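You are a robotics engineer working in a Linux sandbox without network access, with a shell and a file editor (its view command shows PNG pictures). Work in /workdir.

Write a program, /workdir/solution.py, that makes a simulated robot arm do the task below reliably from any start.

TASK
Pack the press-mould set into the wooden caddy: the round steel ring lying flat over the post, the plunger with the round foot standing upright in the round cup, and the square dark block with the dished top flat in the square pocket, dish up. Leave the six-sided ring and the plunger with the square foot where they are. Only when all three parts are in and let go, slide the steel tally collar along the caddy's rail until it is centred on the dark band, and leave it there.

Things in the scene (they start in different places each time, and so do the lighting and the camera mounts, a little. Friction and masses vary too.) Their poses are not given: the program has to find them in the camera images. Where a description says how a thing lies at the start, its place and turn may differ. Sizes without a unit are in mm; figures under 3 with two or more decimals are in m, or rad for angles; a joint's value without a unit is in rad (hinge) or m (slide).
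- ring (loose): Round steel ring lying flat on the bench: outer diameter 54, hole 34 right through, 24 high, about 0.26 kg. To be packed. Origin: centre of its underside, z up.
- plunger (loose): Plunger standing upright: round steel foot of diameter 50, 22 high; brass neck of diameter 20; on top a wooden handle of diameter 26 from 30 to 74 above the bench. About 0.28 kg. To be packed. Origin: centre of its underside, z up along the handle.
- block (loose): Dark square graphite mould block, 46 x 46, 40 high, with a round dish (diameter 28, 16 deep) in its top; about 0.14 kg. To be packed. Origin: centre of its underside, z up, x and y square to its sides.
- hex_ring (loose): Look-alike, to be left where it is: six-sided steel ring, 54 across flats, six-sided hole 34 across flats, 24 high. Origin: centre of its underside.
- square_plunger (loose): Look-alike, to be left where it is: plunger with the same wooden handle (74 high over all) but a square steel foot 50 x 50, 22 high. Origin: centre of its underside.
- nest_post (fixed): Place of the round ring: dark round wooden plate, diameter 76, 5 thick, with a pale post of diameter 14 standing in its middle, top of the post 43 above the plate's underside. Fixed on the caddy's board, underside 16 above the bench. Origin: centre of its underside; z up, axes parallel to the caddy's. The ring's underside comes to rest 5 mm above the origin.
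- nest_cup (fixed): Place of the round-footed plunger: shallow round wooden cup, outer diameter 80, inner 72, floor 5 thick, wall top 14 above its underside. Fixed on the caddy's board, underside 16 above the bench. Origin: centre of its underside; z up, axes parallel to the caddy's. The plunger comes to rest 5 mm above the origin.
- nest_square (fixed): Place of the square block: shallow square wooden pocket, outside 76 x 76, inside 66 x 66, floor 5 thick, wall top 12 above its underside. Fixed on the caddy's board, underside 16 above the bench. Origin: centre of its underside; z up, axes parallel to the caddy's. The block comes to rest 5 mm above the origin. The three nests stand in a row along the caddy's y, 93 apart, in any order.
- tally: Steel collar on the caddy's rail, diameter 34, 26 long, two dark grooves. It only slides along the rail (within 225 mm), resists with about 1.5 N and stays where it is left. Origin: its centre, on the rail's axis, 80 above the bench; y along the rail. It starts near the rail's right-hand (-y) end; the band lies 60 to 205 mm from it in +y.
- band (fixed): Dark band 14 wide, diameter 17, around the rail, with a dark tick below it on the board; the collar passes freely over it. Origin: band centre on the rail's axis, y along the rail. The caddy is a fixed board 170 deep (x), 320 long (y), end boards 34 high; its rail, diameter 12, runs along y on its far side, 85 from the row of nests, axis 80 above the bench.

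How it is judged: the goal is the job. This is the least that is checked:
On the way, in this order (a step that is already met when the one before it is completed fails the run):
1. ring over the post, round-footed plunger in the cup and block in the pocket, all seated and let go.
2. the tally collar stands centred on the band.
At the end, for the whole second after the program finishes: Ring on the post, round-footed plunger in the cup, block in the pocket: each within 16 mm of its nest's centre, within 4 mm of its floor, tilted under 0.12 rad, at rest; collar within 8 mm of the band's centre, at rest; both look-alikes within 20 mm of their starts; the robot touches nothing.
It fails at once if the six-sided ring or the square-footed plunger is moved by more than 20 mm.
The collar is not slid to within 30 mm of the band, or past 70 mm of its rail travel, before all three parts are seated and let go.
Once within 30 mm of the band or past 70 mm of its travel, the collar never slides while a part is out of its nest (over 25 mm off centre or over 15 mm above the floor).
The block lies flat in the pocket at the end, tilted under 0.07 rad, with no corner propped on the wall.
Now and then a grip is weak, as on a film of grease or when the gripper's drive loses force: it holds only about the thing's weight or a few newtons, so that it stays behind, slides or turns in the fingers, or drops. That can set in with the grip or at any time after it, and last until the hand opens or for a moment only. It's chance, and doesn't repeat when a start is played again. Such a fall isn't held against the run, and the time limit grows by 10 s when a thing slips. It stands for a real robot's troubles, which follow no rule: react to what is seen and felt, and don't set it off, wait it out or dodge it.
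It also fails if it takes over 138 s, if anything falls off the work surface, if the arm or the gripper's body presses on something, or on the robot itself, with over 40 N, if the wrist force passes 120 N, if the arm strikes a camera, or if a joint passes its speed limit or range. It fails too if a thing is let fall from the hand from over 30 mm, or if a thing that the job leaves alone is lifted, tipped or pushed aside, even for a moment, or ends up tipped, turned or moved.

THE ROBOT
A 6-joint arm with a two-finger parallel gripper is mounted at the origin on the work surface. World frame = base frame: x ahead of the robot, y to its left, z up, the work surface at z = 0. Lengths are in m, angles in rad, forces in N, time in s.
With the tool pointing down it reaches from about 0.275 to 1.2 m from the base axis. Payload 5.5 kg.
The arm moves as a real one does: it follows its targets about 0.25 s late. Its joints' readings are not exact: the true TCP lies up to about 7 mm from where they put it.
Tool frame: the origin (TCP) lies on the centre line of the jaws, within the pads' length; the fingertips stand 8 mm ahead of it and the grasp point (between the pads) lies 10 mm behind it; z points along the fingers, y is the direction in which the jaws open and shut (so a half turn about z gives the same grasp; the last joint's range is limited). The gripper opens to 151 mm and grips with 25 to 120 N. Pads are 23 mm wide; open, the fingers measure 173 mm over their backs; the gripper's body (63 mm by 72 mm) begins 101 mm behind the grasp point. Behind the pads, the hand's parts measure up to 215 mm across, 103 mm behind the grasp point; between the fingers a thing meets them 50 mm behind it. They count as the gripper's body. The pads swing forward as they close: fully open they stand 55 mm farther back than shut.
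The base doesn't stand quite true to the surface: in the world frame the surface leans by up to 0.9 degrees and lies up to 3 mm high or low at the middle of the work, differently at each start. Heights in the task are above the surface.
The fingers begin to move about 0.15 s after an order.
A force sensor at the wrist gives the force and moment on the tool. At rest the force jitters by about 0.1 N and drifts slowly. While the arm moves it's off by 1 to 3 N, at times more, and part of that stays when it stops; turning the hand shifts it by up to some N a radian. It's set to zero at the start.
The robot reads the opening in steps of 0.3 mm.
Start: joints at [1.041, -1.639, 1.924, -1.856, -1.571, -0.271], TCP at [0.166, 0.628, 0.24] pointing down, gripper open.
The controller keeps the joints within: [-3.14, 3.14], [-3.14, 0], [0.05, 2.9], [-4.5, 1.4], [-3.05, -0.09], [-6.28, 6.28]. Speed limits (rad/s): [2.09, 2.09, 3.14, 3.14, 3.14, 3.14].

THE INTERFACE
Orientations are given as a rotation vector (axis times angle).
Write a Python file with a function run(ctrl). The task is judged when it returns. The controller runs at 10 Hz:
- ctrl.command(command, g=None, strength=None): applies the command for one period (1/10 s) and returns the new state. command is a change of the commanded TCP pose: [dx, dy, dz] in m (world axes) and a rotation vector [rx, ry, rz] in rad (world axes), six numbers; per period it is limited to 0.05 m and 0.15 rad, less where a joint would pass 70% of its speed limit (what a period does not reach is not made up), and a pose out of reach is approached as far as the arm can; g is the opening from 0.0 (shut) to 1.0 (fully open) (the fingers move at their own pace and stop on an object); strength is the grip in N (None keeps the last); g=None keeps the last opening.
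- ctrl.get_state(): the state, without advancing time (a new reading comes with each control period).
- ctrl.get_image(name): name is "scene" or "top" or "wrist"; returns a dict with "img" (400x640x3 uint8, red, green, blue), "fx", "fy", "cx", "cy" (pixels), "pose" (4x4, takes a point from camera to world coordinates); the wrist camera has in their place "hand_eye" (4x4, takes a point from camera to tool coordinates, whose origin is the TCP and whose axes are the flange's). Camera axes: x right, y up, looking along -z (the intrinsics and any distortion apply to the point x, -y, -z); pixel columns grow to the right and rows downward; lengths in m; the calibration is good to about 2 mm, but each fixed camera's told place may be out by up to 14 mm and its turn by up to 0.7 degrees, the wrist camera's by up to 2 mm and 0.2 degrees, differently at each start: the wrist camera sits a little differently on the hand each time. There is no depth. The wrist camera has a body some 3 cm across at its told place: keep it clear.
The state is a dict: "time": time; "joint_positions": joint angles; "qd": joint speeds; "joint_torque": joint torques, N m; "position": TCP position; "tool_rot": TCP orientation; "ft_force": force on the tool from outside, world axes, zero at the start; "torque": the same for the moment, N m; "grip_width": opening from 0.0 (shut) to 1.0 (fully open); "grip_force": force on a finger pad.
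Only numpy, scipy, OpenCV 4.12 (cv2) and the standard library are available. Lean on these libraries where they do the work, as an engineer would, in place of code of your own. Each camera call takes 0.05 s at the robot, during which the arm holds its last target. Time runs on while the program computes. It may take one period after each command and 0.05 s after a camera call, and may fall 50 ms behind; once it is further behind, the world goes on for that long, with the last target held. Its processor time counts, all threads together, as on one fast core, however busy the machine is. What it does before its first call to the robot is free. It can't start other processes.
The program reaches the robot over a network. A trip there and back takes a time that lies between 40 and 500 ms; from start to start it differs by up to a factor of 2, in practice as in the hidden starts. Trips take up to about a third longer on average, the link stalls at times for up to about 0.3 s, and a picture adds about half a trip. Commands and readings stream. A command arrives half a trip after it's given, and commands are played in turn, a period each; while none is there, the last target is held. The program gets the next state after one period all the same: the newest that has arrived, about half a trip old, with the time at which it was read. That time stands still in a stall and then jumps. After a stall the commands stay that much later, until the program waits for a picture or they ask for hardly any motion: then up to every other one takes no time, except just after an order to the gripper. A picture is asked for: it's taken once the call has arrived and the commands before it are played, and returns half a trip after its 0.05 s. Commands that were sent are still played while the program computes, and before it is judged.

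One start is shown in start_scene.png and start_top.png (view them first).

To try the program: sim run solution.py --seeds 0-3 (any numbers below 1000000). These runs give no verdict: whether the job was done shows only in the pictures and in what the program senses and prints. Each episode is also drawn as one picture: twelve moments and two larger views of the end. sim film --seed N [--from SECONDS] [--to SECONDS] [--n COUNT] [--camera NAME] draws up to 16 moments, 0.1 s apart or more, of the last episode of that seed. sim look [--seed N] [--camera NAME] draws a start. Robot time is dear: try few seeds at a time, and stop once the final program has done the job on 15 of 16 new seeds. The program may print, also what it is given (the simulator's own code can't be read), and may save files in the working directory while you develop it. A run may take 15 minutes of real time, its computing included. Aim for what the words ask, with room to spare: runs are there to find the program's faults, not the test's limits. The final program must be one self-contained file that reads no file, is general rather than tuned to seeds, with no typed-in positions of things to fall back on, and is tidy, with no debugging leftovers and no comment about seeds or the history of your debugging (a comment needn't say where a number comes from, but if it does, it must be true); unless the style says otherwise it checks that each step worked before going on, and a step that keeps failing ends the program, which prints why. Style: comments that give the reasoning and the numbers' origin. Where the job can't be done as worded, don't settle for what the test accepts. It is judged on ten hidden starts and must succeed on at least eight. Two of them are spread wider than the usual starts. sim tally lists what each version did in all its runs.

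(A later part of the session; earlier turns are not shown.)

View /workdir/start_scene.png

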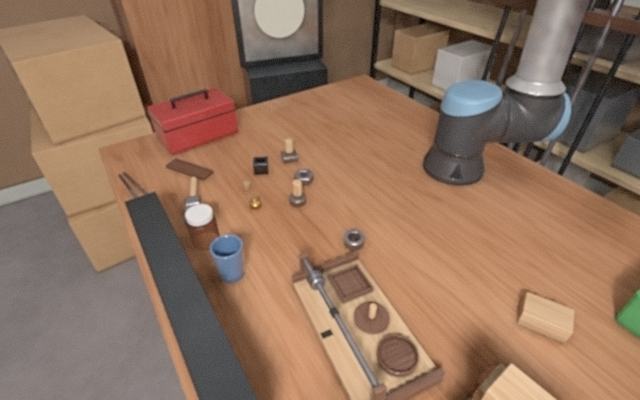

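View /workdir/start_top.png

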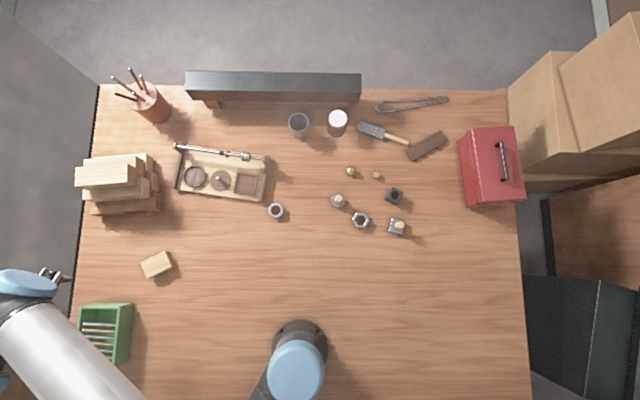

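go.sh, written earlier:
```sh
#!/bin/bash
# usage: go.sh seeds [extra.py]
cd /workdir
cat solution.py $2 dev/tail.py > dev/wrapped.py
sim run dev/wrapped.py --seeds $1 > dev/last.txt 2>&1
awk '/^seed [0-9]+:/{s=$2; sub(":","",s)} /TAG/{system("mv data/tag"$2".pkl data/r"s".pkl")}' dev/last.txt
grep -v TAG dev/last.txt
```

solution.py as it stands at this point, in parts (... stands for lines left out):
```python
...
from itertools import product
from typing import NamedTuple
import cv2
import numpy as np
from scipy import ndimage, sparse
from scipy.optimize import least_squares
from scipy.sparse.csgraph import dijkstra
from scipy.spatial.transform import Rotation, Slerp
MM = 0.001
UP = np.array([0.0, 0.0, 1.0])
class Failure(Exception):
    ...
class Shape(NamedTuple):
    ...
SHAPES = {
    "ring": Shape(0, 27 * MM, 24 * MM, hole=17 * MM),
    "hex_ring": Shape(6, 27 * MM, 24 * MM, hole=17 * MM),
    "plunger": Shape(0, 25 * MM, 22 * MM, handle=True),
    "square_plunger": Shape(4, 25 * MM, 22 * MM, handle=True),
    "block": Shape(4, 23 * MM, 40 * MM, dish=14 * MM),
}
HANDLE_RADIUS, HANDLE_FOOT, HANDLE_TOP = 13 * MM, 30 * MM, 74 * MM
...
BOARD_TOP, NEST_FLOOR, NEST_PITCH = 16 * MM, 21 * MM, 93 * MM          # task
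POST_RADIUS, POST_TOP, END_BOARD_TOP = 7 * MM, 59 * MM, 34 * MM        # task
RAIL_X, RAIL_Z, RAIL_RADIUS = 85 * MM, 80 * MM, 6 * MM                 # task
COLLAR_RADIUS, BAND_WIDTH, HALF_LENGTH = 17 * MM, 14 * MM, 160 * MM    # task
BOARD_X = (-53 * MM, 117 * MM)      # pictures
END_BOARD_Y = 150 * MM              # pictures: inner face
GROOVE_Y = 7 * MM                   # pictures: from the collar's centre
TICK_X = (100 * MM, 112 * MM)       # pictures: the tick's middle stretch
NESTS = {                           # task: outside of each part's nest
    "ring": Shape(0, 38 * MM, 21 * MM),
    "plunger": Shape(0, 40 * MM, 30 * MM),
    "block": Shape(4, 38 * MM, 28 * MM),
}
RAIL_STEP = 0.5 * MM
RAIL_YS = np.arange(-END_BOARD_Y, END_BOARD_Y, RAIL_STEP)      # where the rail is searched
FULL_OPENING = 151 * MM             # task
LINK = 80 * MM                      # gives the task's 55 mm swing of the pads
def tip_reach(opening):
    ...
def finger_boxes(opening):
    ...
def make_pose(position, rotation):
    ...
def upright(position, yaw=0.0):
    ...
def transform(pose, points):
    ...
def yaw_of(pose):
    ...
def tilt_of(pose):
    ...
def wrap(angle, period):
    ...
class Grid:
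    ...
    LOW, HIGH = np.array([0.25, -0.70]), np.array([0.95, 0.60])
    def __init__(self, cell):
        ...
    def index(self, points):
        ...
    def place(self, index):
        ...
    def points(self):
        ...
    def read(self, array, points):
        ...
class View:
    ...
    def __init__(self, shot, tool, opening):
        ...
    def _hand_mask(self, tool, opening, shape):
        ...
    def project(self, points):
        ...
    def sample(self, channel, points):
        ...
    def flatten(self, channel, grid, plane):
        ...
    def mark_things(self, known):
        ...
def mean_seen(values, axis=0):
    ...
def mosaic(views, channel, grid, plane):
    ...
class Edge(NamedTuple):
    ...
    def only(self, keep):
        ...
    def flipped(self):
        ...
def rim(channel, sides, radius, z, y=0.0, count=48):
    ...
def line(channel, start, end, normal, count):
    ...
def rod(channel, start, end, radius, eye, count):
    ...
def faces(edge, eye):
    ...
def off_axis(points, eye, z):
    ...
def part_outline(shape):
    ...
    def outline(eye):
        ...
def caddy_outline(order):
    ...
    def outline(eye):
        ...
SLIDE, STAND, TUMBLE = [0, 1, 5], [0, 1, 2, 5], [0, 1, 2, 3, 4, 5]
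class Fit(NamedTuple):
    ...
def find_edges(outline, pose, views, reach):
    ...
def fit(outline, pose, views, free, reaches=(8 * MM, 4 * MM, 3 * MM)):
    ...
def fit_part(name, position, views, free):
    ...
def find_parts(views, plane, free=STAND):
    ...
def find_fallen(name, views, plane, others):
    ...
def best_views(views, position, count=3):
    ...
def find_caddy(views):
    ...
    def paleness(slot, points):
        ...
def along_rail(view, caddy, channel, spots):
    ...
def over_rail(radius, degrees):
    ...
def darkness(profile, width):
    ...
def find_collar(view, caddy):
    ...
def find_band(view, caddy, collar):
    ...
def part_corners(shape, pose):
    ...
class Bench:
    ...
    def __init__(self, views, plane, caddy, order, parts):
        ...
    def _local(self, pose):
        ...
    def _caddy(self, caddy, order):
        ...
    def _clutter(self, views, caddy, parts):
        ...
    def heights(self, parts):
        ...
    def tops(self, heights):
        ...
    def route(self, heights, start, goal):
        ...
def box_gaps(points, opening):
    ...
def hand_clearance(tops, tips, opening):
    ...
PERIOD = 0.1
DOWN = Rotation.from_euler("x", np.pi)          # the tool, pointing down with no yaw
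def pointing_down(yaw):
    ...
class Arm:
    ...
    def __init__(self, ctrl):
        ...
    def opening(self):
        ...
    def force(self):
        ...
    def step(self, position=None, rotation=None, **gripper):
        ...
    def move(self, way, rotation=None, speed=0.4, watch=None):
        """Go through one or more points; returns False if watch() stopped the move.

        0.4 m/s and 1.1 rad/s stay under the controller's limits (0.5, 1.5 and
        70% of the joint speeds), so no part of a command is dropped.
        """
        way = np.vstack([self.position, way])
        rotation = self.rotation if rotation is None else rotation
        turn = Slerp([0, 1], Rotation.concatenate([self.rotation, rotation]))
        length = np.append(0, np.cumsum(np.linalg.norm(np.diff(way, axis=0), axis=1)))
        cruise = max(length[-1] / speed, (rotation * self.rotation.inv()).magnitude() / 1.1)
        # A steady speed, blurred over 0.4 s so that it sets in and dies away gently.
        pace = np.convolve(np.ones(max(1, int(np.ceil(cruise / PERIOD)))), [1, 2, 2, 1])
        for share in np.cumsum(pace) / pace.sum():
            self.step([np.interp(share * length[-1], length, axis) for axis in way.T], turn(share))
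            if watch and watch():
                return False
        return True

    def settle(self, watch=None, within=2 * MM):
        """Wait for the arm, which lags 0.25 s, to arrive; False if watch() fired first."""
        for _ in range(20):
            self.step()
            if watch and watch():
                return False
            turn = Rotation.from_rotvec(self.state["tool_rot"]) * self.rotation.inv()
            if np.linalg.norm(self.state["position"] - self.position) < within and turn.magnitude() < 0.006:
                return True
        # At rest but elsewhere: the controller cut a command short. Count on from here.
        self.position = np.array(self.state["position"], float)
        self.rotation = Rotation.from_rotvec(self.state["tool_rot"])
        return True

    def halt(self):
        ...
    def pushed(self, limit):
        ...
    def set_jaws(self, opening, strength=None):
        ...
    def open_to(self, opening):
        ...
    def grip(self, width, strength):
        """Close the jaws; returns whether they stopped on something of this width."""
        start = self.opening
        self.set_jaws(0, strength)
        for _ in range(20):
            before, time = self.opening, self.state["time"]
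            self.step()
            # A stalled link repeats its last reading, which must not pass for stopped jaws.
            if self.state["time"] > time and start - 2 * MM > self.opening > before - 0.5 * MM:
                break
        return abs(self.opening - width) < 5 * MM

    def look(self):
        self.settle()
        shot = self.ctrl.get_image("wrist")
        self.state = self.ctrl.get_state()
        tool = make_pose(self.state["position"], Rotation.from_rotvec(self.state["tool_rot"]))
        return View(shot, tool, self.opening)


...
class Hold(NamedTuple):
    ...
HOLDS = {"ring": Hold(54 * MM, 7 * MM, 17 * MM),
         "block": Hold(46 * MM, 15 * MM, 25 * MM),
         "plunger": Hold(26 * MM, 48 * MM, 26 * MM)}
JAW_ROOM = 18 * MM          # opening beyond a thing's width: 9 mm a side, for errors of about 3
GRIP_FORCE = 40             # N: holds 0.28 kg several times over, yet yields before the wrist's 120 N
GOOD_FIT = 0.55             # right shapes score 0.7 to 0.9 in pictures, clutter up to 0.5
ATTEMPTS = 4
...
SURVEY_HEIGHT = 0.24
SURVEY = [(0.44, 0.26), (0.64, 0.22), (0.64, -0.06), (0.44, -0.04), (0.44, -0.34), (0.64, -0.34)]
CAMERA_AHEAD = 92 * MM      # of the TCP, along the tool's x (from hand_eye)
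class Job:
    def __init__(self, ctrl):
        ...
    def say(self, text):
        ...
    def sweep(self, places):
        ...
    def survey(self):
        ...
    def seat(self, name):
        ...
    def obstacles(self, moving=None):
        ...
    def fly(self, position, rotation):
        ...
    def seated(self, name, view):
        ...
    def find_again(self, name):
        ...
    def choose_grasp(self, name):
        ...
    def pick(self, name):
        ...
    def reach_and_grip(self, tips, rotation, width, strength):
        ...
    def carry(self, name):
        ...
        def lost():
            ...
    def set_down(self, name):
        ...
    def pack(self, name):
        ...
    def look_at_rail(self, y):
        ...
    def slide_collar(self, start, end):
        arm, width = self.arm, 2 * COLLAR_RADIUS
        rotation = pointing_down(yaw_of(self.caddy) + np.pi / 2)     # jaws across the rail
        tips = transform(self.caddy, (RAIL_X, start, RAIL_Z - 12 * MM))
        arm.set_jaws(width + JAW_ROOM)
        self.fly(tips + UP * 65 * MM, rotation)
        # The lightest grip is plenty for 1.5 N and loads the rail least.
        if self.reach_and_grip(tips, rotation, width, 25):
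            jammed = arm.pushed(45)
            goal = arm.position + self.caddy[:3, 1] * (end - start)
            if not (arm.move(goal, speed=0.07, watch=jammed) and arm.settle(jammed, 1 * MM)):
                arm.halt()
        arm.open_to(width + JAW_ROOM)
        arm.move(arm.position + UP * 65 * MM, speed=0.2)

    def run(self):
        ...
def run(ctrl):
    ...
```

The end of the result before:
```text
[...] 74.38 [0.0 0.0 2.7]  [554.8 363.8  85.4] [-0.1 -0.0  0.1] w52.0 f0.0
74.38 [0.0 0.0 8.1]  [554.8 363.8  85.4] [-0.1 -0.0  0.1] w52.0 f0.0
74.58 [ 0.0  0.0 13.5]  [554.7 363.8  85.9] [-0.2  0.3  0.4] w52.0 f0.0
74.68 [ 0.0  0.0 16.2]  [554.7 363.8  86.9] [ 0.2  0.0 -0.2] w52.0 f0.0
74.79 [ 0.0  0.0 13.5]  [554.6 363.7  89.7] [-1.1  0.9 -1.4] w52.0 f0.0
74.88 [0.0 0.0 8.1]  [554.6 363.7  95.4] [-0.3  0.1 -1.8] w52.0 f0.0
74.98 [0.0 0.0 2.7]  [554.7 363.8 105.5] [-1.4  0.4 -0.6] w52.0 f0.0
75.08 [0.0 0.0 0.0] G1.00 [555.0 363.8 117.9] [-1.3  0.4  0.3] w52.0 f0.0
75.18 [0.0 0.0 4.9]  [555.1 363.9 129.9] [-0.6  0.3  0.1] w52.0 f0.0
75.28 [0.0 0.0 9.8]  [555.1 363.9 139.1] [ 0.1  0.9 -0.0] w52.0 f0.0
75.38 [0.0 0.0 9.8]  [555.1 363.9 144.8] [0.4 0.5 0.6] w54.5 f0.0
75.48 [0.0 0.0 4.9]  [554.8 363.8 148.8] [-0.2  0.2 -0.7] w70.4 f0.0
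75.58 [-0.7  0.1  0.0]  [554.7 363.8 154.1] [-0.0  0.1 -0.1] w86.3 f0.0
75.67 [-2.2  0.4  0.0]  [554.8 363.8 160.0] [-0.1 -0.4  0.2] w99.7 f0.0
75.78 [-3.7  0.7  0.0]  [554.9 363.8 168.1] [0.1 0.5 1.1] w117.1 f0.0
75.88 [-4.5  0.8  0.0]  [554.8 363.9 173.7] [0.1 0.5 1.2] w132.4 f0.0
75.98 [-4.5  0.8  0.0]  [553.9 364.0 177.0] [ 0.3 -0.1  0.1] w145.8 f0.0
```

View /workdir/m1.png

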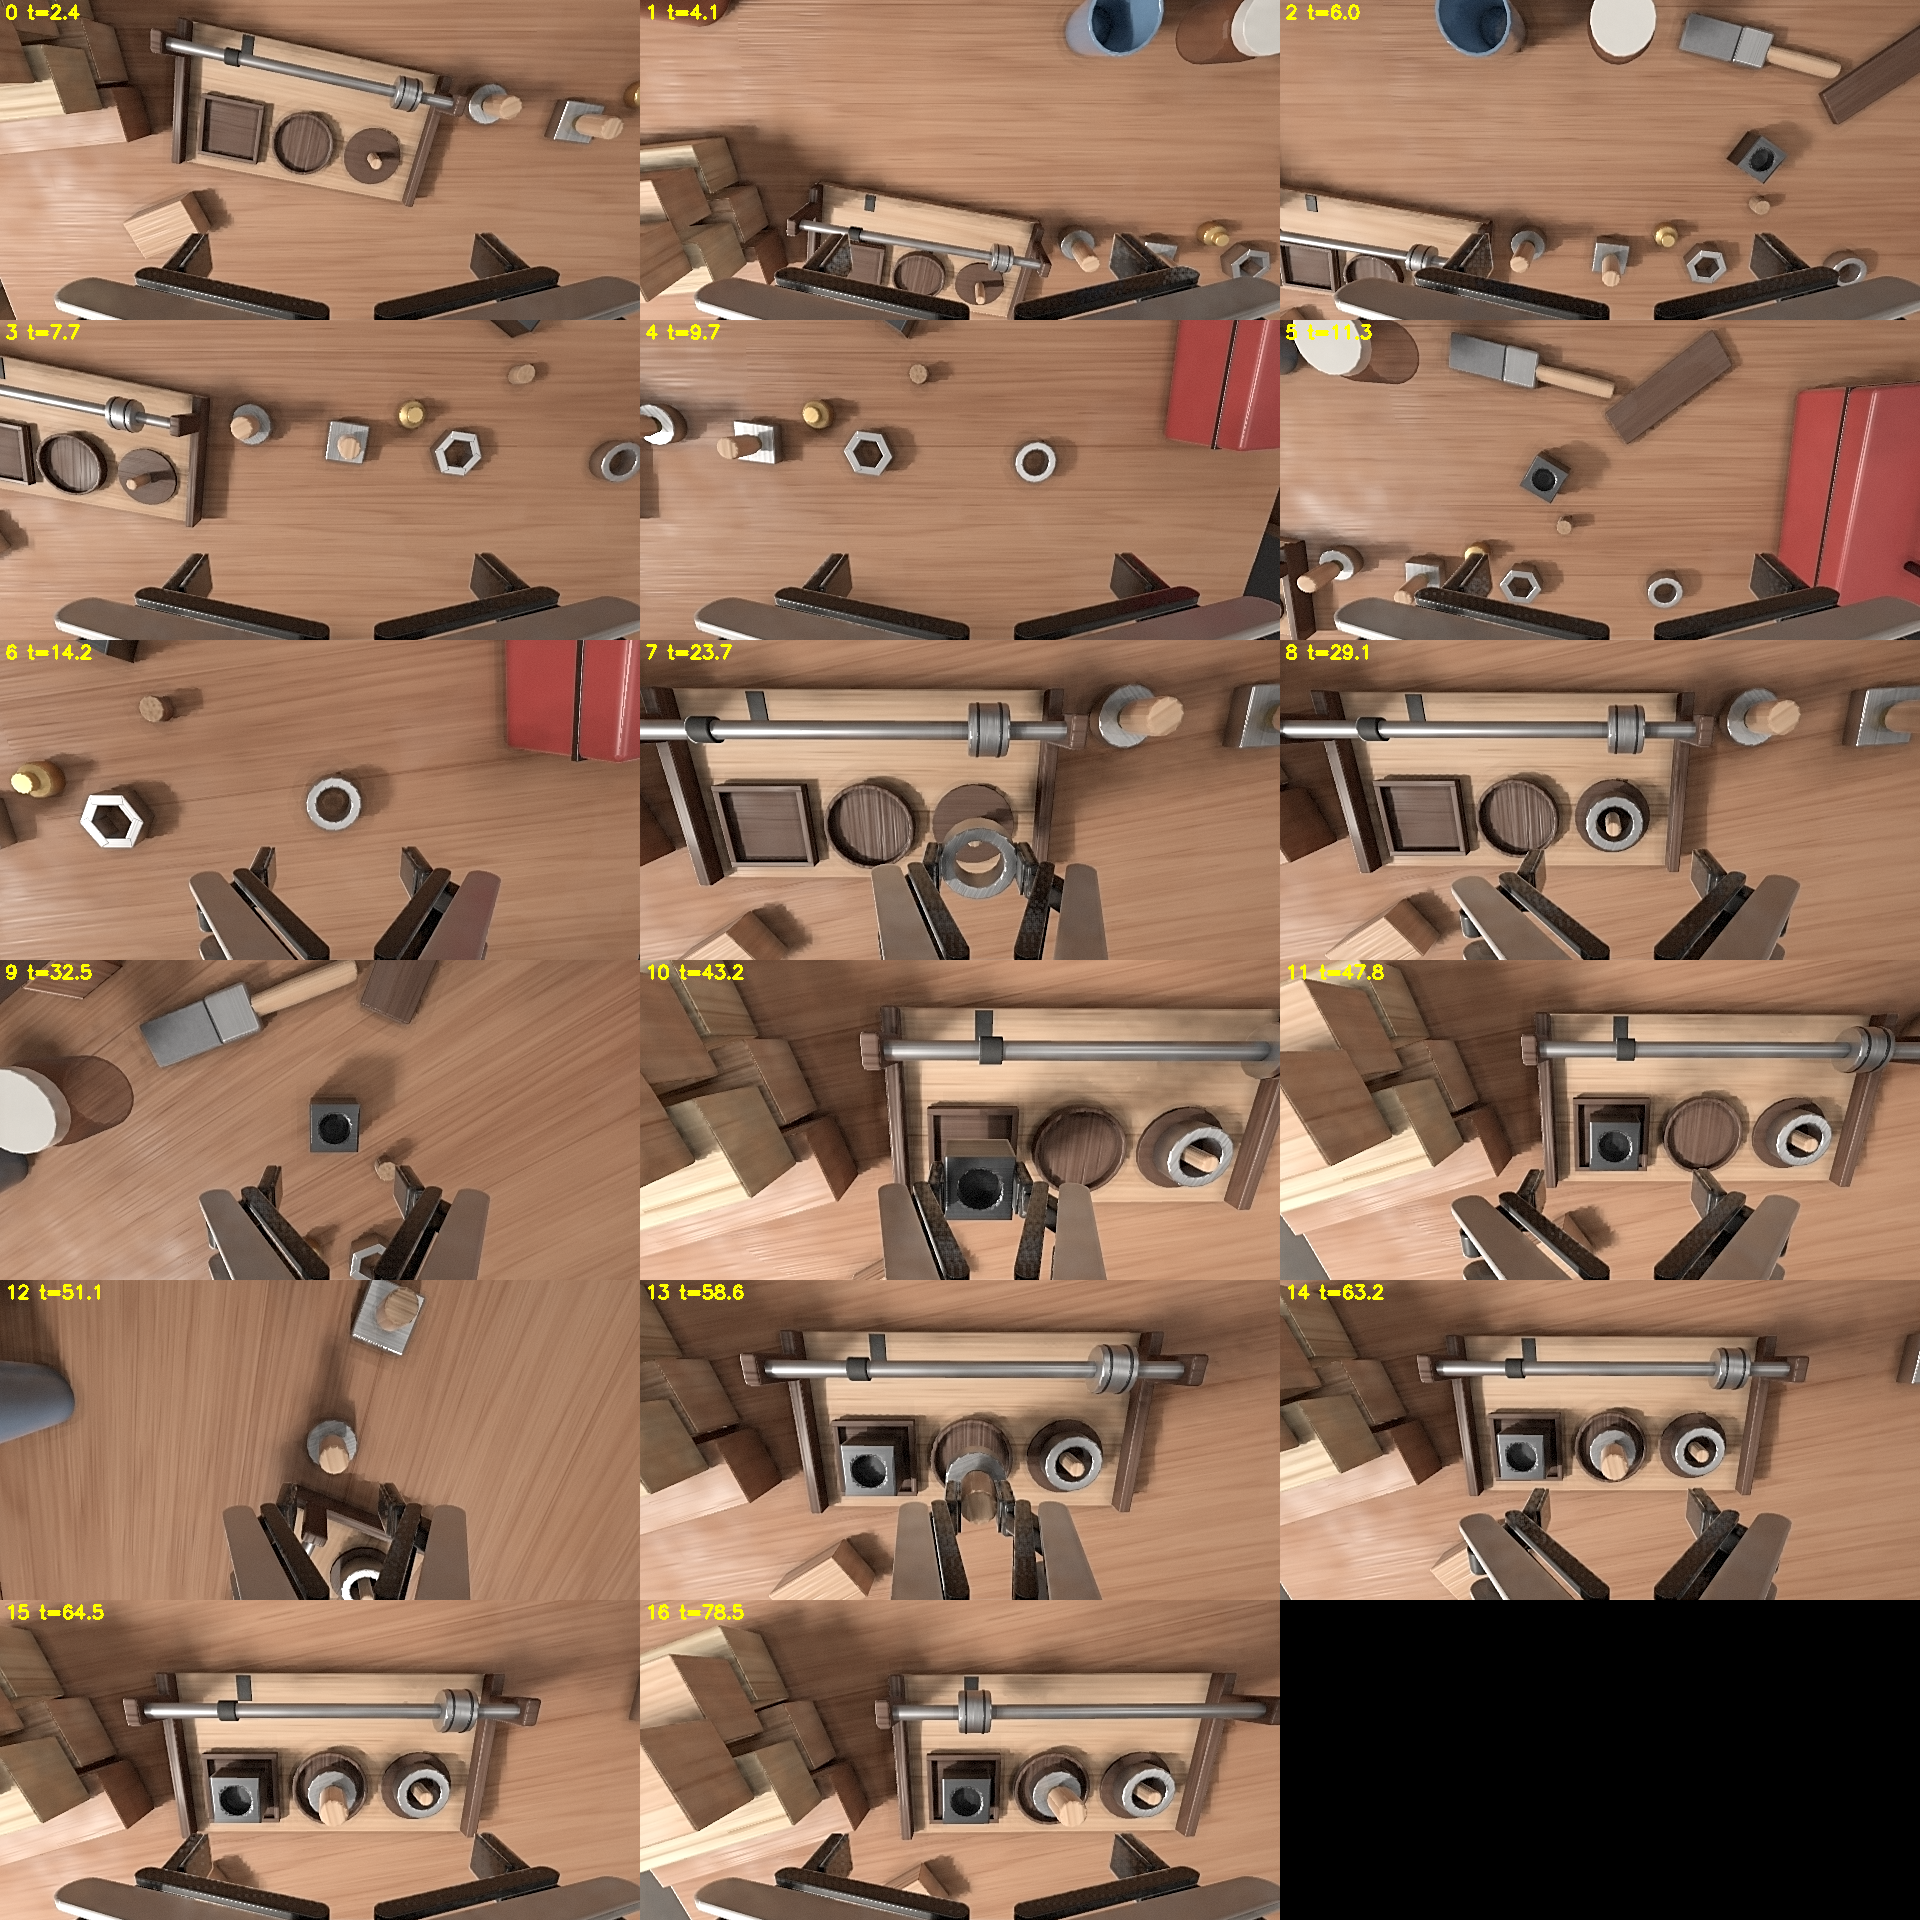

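```bash
cd /workdir; python3 - <<'E'
s=open('solution.py').read()
a=s.index('        # At rest but elsewhere'); b=s.index('    def halt(')
s=s[:a]+'''        return True

'''+s[b:]
s=s.replace("for _ in range(20):\n            self.step()\n            if watch","for _ in range(15):\n            self.step()\n            if watch")
s=s.replace('''        tool = make_pose(self.state["position"], Rotation.from_rotvec(self.state["tool_rot"]))
        return View(shot, tool, self.opening)''','''        position, rotation = np.array(self.state["position"]), Rotation.from_rotvec(self.state["tool_rot"])
        # At rest in free air but elsewhere: the controller cut a command short.
        if np.linalg.norm(position - self.position) > 3 * MM or (rotation * self.rotation.inv()).magnitude() > 0.01:
            self.position, self.rotation = position, rotation
        return View(shot, make_pose(position, rotation), self.opening)''')
s=s.replace("arm.settle(jammed, 1 * MM)","arm.settle(jammed)")
open('solution.py','w').write(s)
E
dev/go.sh 4-8
cat > dev/map.py <<'E'
import sys,pickle; sys.path.insert(0,'.')
from solution import *
import solution
def views(k,a=0,b=6):
    sh,log=pickle.load(open(f'data/r{k}.pkl','rb'))
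    return [View(im,make_pose(s['position'],Rotation.from_rotvec(s['tool_rot'])),s['grip_width']*FULL_OPENING) for n,im,s in sh[a:b]],sh,log
def job(k):
    V,sh,log=views(k)
    j=Job.__new__(Job); j.parts={}; j.sweep=lambda p:V; j.say=lambda t:None; j.survey()
    return j,V,sh,log
if __name__=='__main__':
  out=[]
  for k in sys.argv[1:]:
    j,V,sh,log=job(k)
    H=j.obstacles(); g=j.bench.grid
    im=cv2.applyColorMap(np.clip(H/0.16*255,0,255).astype(np.uint8),cv2.COLORMAP_JET); 
    for v,(n,s,_) in zip(V,sh):
        for c in range(3): v.channels[c]=np.where(np.isnan(v.channels['grey']),np.nan,s['img'][...,2-c]).astype(np.float32)
    rgb=np.dstack([mean_seen([v.flatten(c,g,j.bench.plane) for v in V]) for c in range(3)]).astype(np.uint8)
    im[H==0]=rgb[H==0]//1
    im=cv2.resize(im,None,fx=3,fy=3,interpolation=cv2.INTER_NEAREST)
    px=lambda p:tuple(((g.index(p)+.5)*3).astype(int)[::-1].tolist())
    for c,gg,s in log:
        if s['grip_force']>5: cv2.circle(im,px(s['position']),2,(255,255,255),-1)
    for n in HOLDS:
        t,room=j.choose_grasp(n)
        for sg in (1,-1):
            for hx,a,b,h in finger_boxes(HOLDS[n].width+JAW_ROOM)[::2]:
                P=transform(t,[(hx,sg*a,0),(hx,sg*b,0),(-hx,sg*b,0),(-hx,sg*a,0)])
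                cv2.polylines(im,[np.array([px(p) for p in P])],True,(0,0,0),1)
    im=im[::-1,::-1].copy(); cv2.putText(im,k,(5,25),0,1,(255,255,255),2); out.append(im)
    print(k,j.bench.plane.round(4),{n:round(1e3*(p[2,3]-j.bench.plane@np.append(p[:2,3],1)),1) for n,p in [*j.parts.items(),('c',j.caddy)]})
  if len(out)%2: out.append(out[0]*0)
  cv2.imwrite('m1.png',np.vstack([np.hstack(out[r:r+2]) for r in range(0,len(out),2)]))
E
python3 dev/map.py 0 4 5 6 7 8
```

View /workdir/m1.png

```text
seed 4: ran (77.52 s, 0.63 s of it while the program computed)
  peaks (forces smoothed over 0.04 s; joint_speed as a share of its limit): {'wrist_N': 34.49, 'joint_speed': 0.38}
  printed:
      11.8 s  found ring, hex_ring, plunger, square_plunger, block; nests from right to left: plunger, block, ring
      15.0 s  gripping ring, 32 mm of room, fit 0.82, moved [0.  0.2 0. ]
      25.0 s  ring in hand: slid 0.5, fit 0.82
      27.9 s  ring down at -0.6 mm
      30.1 s  ring: 1.3 mm off its nest's centre, fit 0.87
      33.5 s  gripping block, 12 mm of room, fit 0.88, moved [0.  0.1 0. ]
      42.7 s  block in hand: slid 0.6, fit 0.87
      45.3 s  block down at -0.6 mm
      47.4 s  block: 0.9 mm off its nest's centre, fit 0.78
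      50.1 s  gripping plunger, 1000 mm of room, fit 0.82, moved [-0.6 -0.2  0. ]
      58.2 s  plunger in hand: slid -1.8, fit 0.67
      61.1 s  plunger down at -2.9 mm
      63.3 s  plunger: 1.5 mm off its nest's centre, fit 0.87
      64.9 s  ring: 1.5 mm off its nest's centre, fit 0.79
      64.9 s  block: 1.2 mm off its nest's centre, fit 0.82
      64.9 s  plunger: 1.4 mm off its nest's centre, fit 0.67
      76.2 s  collar: +0.0 mm from the band
      76.2 s  done
seed 5: ran (98.81 s, 1.16 s of it while the program computed)
  peaks (forces smoothed over 0.04 s; joint_speed as a share of its limit): {'wrist_N': 38.58, 'joint_speed': 0.37}
  printed:
      11.2 s  found ring, hex_ring, plunger, square_plunger, block; nests from right to left: ring, plunger, block
      13.5 s  gripping ring, 43 mm of room, fit 0.81, moved [-0.1  0.1  0. ]
      22.3 s  ring in hand: slid 0.1, fit 0.77
      25.0 s  ring down at 0.4 mm
      26.9 s  ring: 1.0 mm off its nest's centre, fit 0.80
      29.7 s  gripping block, 7 mm of room, fit 0.83, moved [0.1 0.9 0. ]
      34.4 s  block is not in the hand
      39.3 s  block found again, tilted 0.00 rad
      42.2 s  gripping block, 25 mm of room, fit 0.89, moved [-0.9  0.1  0. ]
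      46.0 s  block is not in the hand
      51.2 s  block found again, tilted 0.00 rad
      54.0 s  gripping block, 7 mm of room, fit 0.88, moved [-0.9 -0.4  0. ]
      63.4 s  block in hand: slid -0.6, fit 0.85
      65.8 s  block down at 0.5 mm
      67.7 s  block: 1.1 mm off its nest's centre, fit 0.67
      71.7 s  gripping plunger, 36 mm of room, fit 0.83, moved [-0.6 -0.3  0. ]
      80.7 s  plunger in hand: slid 2.3, fit 0.72
      83.3 s  plunger down at 0.1 mm
      85.3 s  plunger: 2.0 mm off its nest's centre, fit 0.85
      86.6 s  ring: 1.3 mm off its nest's centre, fit 0.80
      86.6 s  block: 2.0 mm off its nest's centre, fit 0.85
      86.6 s  plunger: 2.5 mm off its nest's centre, fit 0.75
      97.5 s  collar: +0.5 mm from the band
      97.5 s  done
seed 6: ran (73.12 s, 0.65 s of it while the program computed)
  peaks (forces smoothed over 0.04 s; joint_speed as a share of its limit): {'wrist_N': 47.75, 'joint_speed': 0.43}
  printed:
      11.4 s  found ring, hex_ring, plunger, square_plunger, block; nests from right to left: block, plunger, ring
      14.3 s  gripping ring, 15 mm of room, fit 0.85, moved [-0.2  0.1  0. ]
      26.2 s  ring in hand: slid -0.6, fit 0.76
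      29.0 s  ring down at -0.5 mm
      31.0 s  ring: 1.0 mm off its nest's centre, fit 0.81
      33.6 s  gripping block, 50 mm of room, fit 0.85, moved [ 0.4 -0.8  0. ]
      40.1 s  block in hand: slid -0.2, fit 0.87
      42.7 s  block down at -1.1 mm
      44.9 s  block: 2.1 mm off its nest's centre, fit 0.68
      46.7 s  gripping plunger, 36 mm of room, fit 0.86, moved [-0.3 -0.3  0. ]
      54.5 s  plunger in hand: slid -3.1, fit 0.70
      57.2 s  plunger down at -1.9 mm
      59.3 s  plunger: 1.2 mm off its nest's centre, fit 0.85
      60.5 s  ring: 2.2 mm off its nest's centre, fit 0.77
      60.5 s  block: 2.3 mm off its nest's centre, fit 0.79
      60.5 s  plunger: 2.0 mm off its nest's centre, fit 0.71
      71.8 s  collar: +0.0 mm from the band
      71.8 s  done
seed 7: ran (74.18 s, 0.59 s of it while the program computed)
  peaks (forces smoothed over 0.04 s; joint_speed as a share of its limit): {'wrist_N': 37.98, 'joint_speed': 0.39}
  printed:
      11.4 s  found ring, hex_ring, plunger, square_plunger, block; nests from right to left: block, ring, plunger
      14.3 s  gripping ring, 33 mm of room, fit 0.79, moved [-0.3 -0.1  0. ]
      24.3 s  ring in hand: slid 1.3, fit 0.76
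      27.1 s  ring down at 0.6 mm
      29.0 s  ring: 0.5 mm off its nest's centre, fit 0.81
      31.9 s  gripping block, 20 mm of room, fit 0.84, moved [0.7 0.3 0. ]
      39.6 s  block in hand: slid 0.1, fit 0.89
      42.2 s  block down at -0.7 mm
      44.3 s  block: 1.8 mm off its nest's centre, fit 0.75
      46.5 s  gripping plunger, 1000 mm of room, fit 0.91, moved [ 0.5 -0.1  0. ]
      54.5 s  plunger in hand: slid 2.1, fit 0.70
      57.4 s  plunger down at -1.6 mm
      59.6 s  plunger: 1.8 mm off its nest's centre, fit 0.84
      61.2 s  ring: 0.7 mm off its nest's centre, fit 0.76
      61.2 s  block: 2.1 mm off its nest's centre, fit 0.79
      61.2 s  plunger: 0.5 mm off its nest's centre, fit 0.75
      72.8 s  collar: +0.5 mm from the band
      72.8 s  done
seed 8: ran (71.7 s, 0.62 s of it while the program computed)
  peaks (forces smoothed over 0.04 s; joint_speed as a share of its limit): {'wrist_N': 63.23, 'joint_speed': 0.37}
  printed:
      11.3 s  found ring, hex_ring, plunger, square_plunger, block; nests from right to left: block, plunger, ring
      14.3 s  gripping ring, 34 mm of room, fit 0.86, moved [0.5 0.7 0. ]
      23.2 s  ring in hand: slid 0.2, fit 0.84
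      26.1 s  ring down at -1.0 mm
      28.3 s  ring: 1.8 mm off its nest's centre, fit 0.73
      31.4 s  gripping block, 45 mm of room, fit 0.90, moved [1.2 0.3 0. ]
      38.3 s  block in hand: slid -1.0, fit 0.87
      40.8 s  block down at -0.5 mm
      43.0 s  block: 2.1 mm off its nest's centre, fit 0.72
      45.6 s  gripping plunger, 1000 mm of room, fit 0.91, moved [0.1 0.1 0. ]
      53.7 s  plunger in hand: slid -1.5, fit 0.59
      56.2 s  plunger down at -0.4 mm
      58.3 s  plunger: 0.8 mm off its nest's centre, fit 0.80
      59.5 s  ring: 2.1 mm off its nest's centre, fit 0.65
      59.5 s  block: 1.9 mm off its nest's centre, fit 0.71
      59.5 s  plunger: 1.6 mm off its nest's centre, fit 0.72
      70.4 s  collar: +0.0 mm from the band
      70.4 s  done
seed 4 drawn, picture: /workdir/pics/film_13_4.png
seed 5 drawn, picture: /workdir/pics/film_13_5.png
seed 6 drawn, picture: /workdir/pics/film_13_6.png
seed 7 drawn, picture: /workdir/pics/film_13_7.png
seed 8 drawn, picture: /workdir/pics/film_13_8.png
5 run
0 [0.0102 0.0097 0.0008] {'ring': np.float64(-0.7), 'hex_ring': np.float64(1.0), 'plunger': np.float64(-1.4), 'square_plunger': np.float64(-1.7), 'block': np.float64(1.4), 'c': np.float64(1.3)}
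4 [-0.0047 -0.0017  0.0052] {'ring': np.float64(0.1), 'hex_ring': np.float64(1.8), 'plunger': np.float64(-1.9), 'square_plunger': np.float64(-1.6), 'block': np.float64(0.2), 'c': np.float64(1.3)}
5 [ 0.0081  0.0113 -0.0043] {'ring': np.float64(-0.1), 'hex_ring': np.float64(0.0), 'plunger': np.float64(0.2), 'square_plunger': np.float64(-1.2), 'block': np.float64(0.2), 'c': np.float64(0.9)}
6 [-0.0053  0.0047  0.0079] {'ring': np.float64(0.4), 'hex_ring': np.float64(-0.2), 'plunger': np.float64(-1.1), 'square_plunger': np.float64(0.3), 'block': np.float64(-0.2), 'c': np.float64(0.8)}
7 [ 0.0127  0.0128 -0.0022] {'ring': np.float64(1.0), 'hex_ring': np.float64(0.1), 'plunger': np.float64(-1.3), 'square_plunger': np.float64(-0.7), 'block': np.float64(-0.1), 'c': np.float64(1.0)}
8 [-0.008  -0.0002  0.0063] {'ring': np.float64(-0.1), 'hex_ring': np.float64(-0.3), 'plunger': np.float64(0.4), 'square_plunger': np.float64(-0.3), 'block': np.float64(-0.0), 'c': np.float64(0.4)}
```

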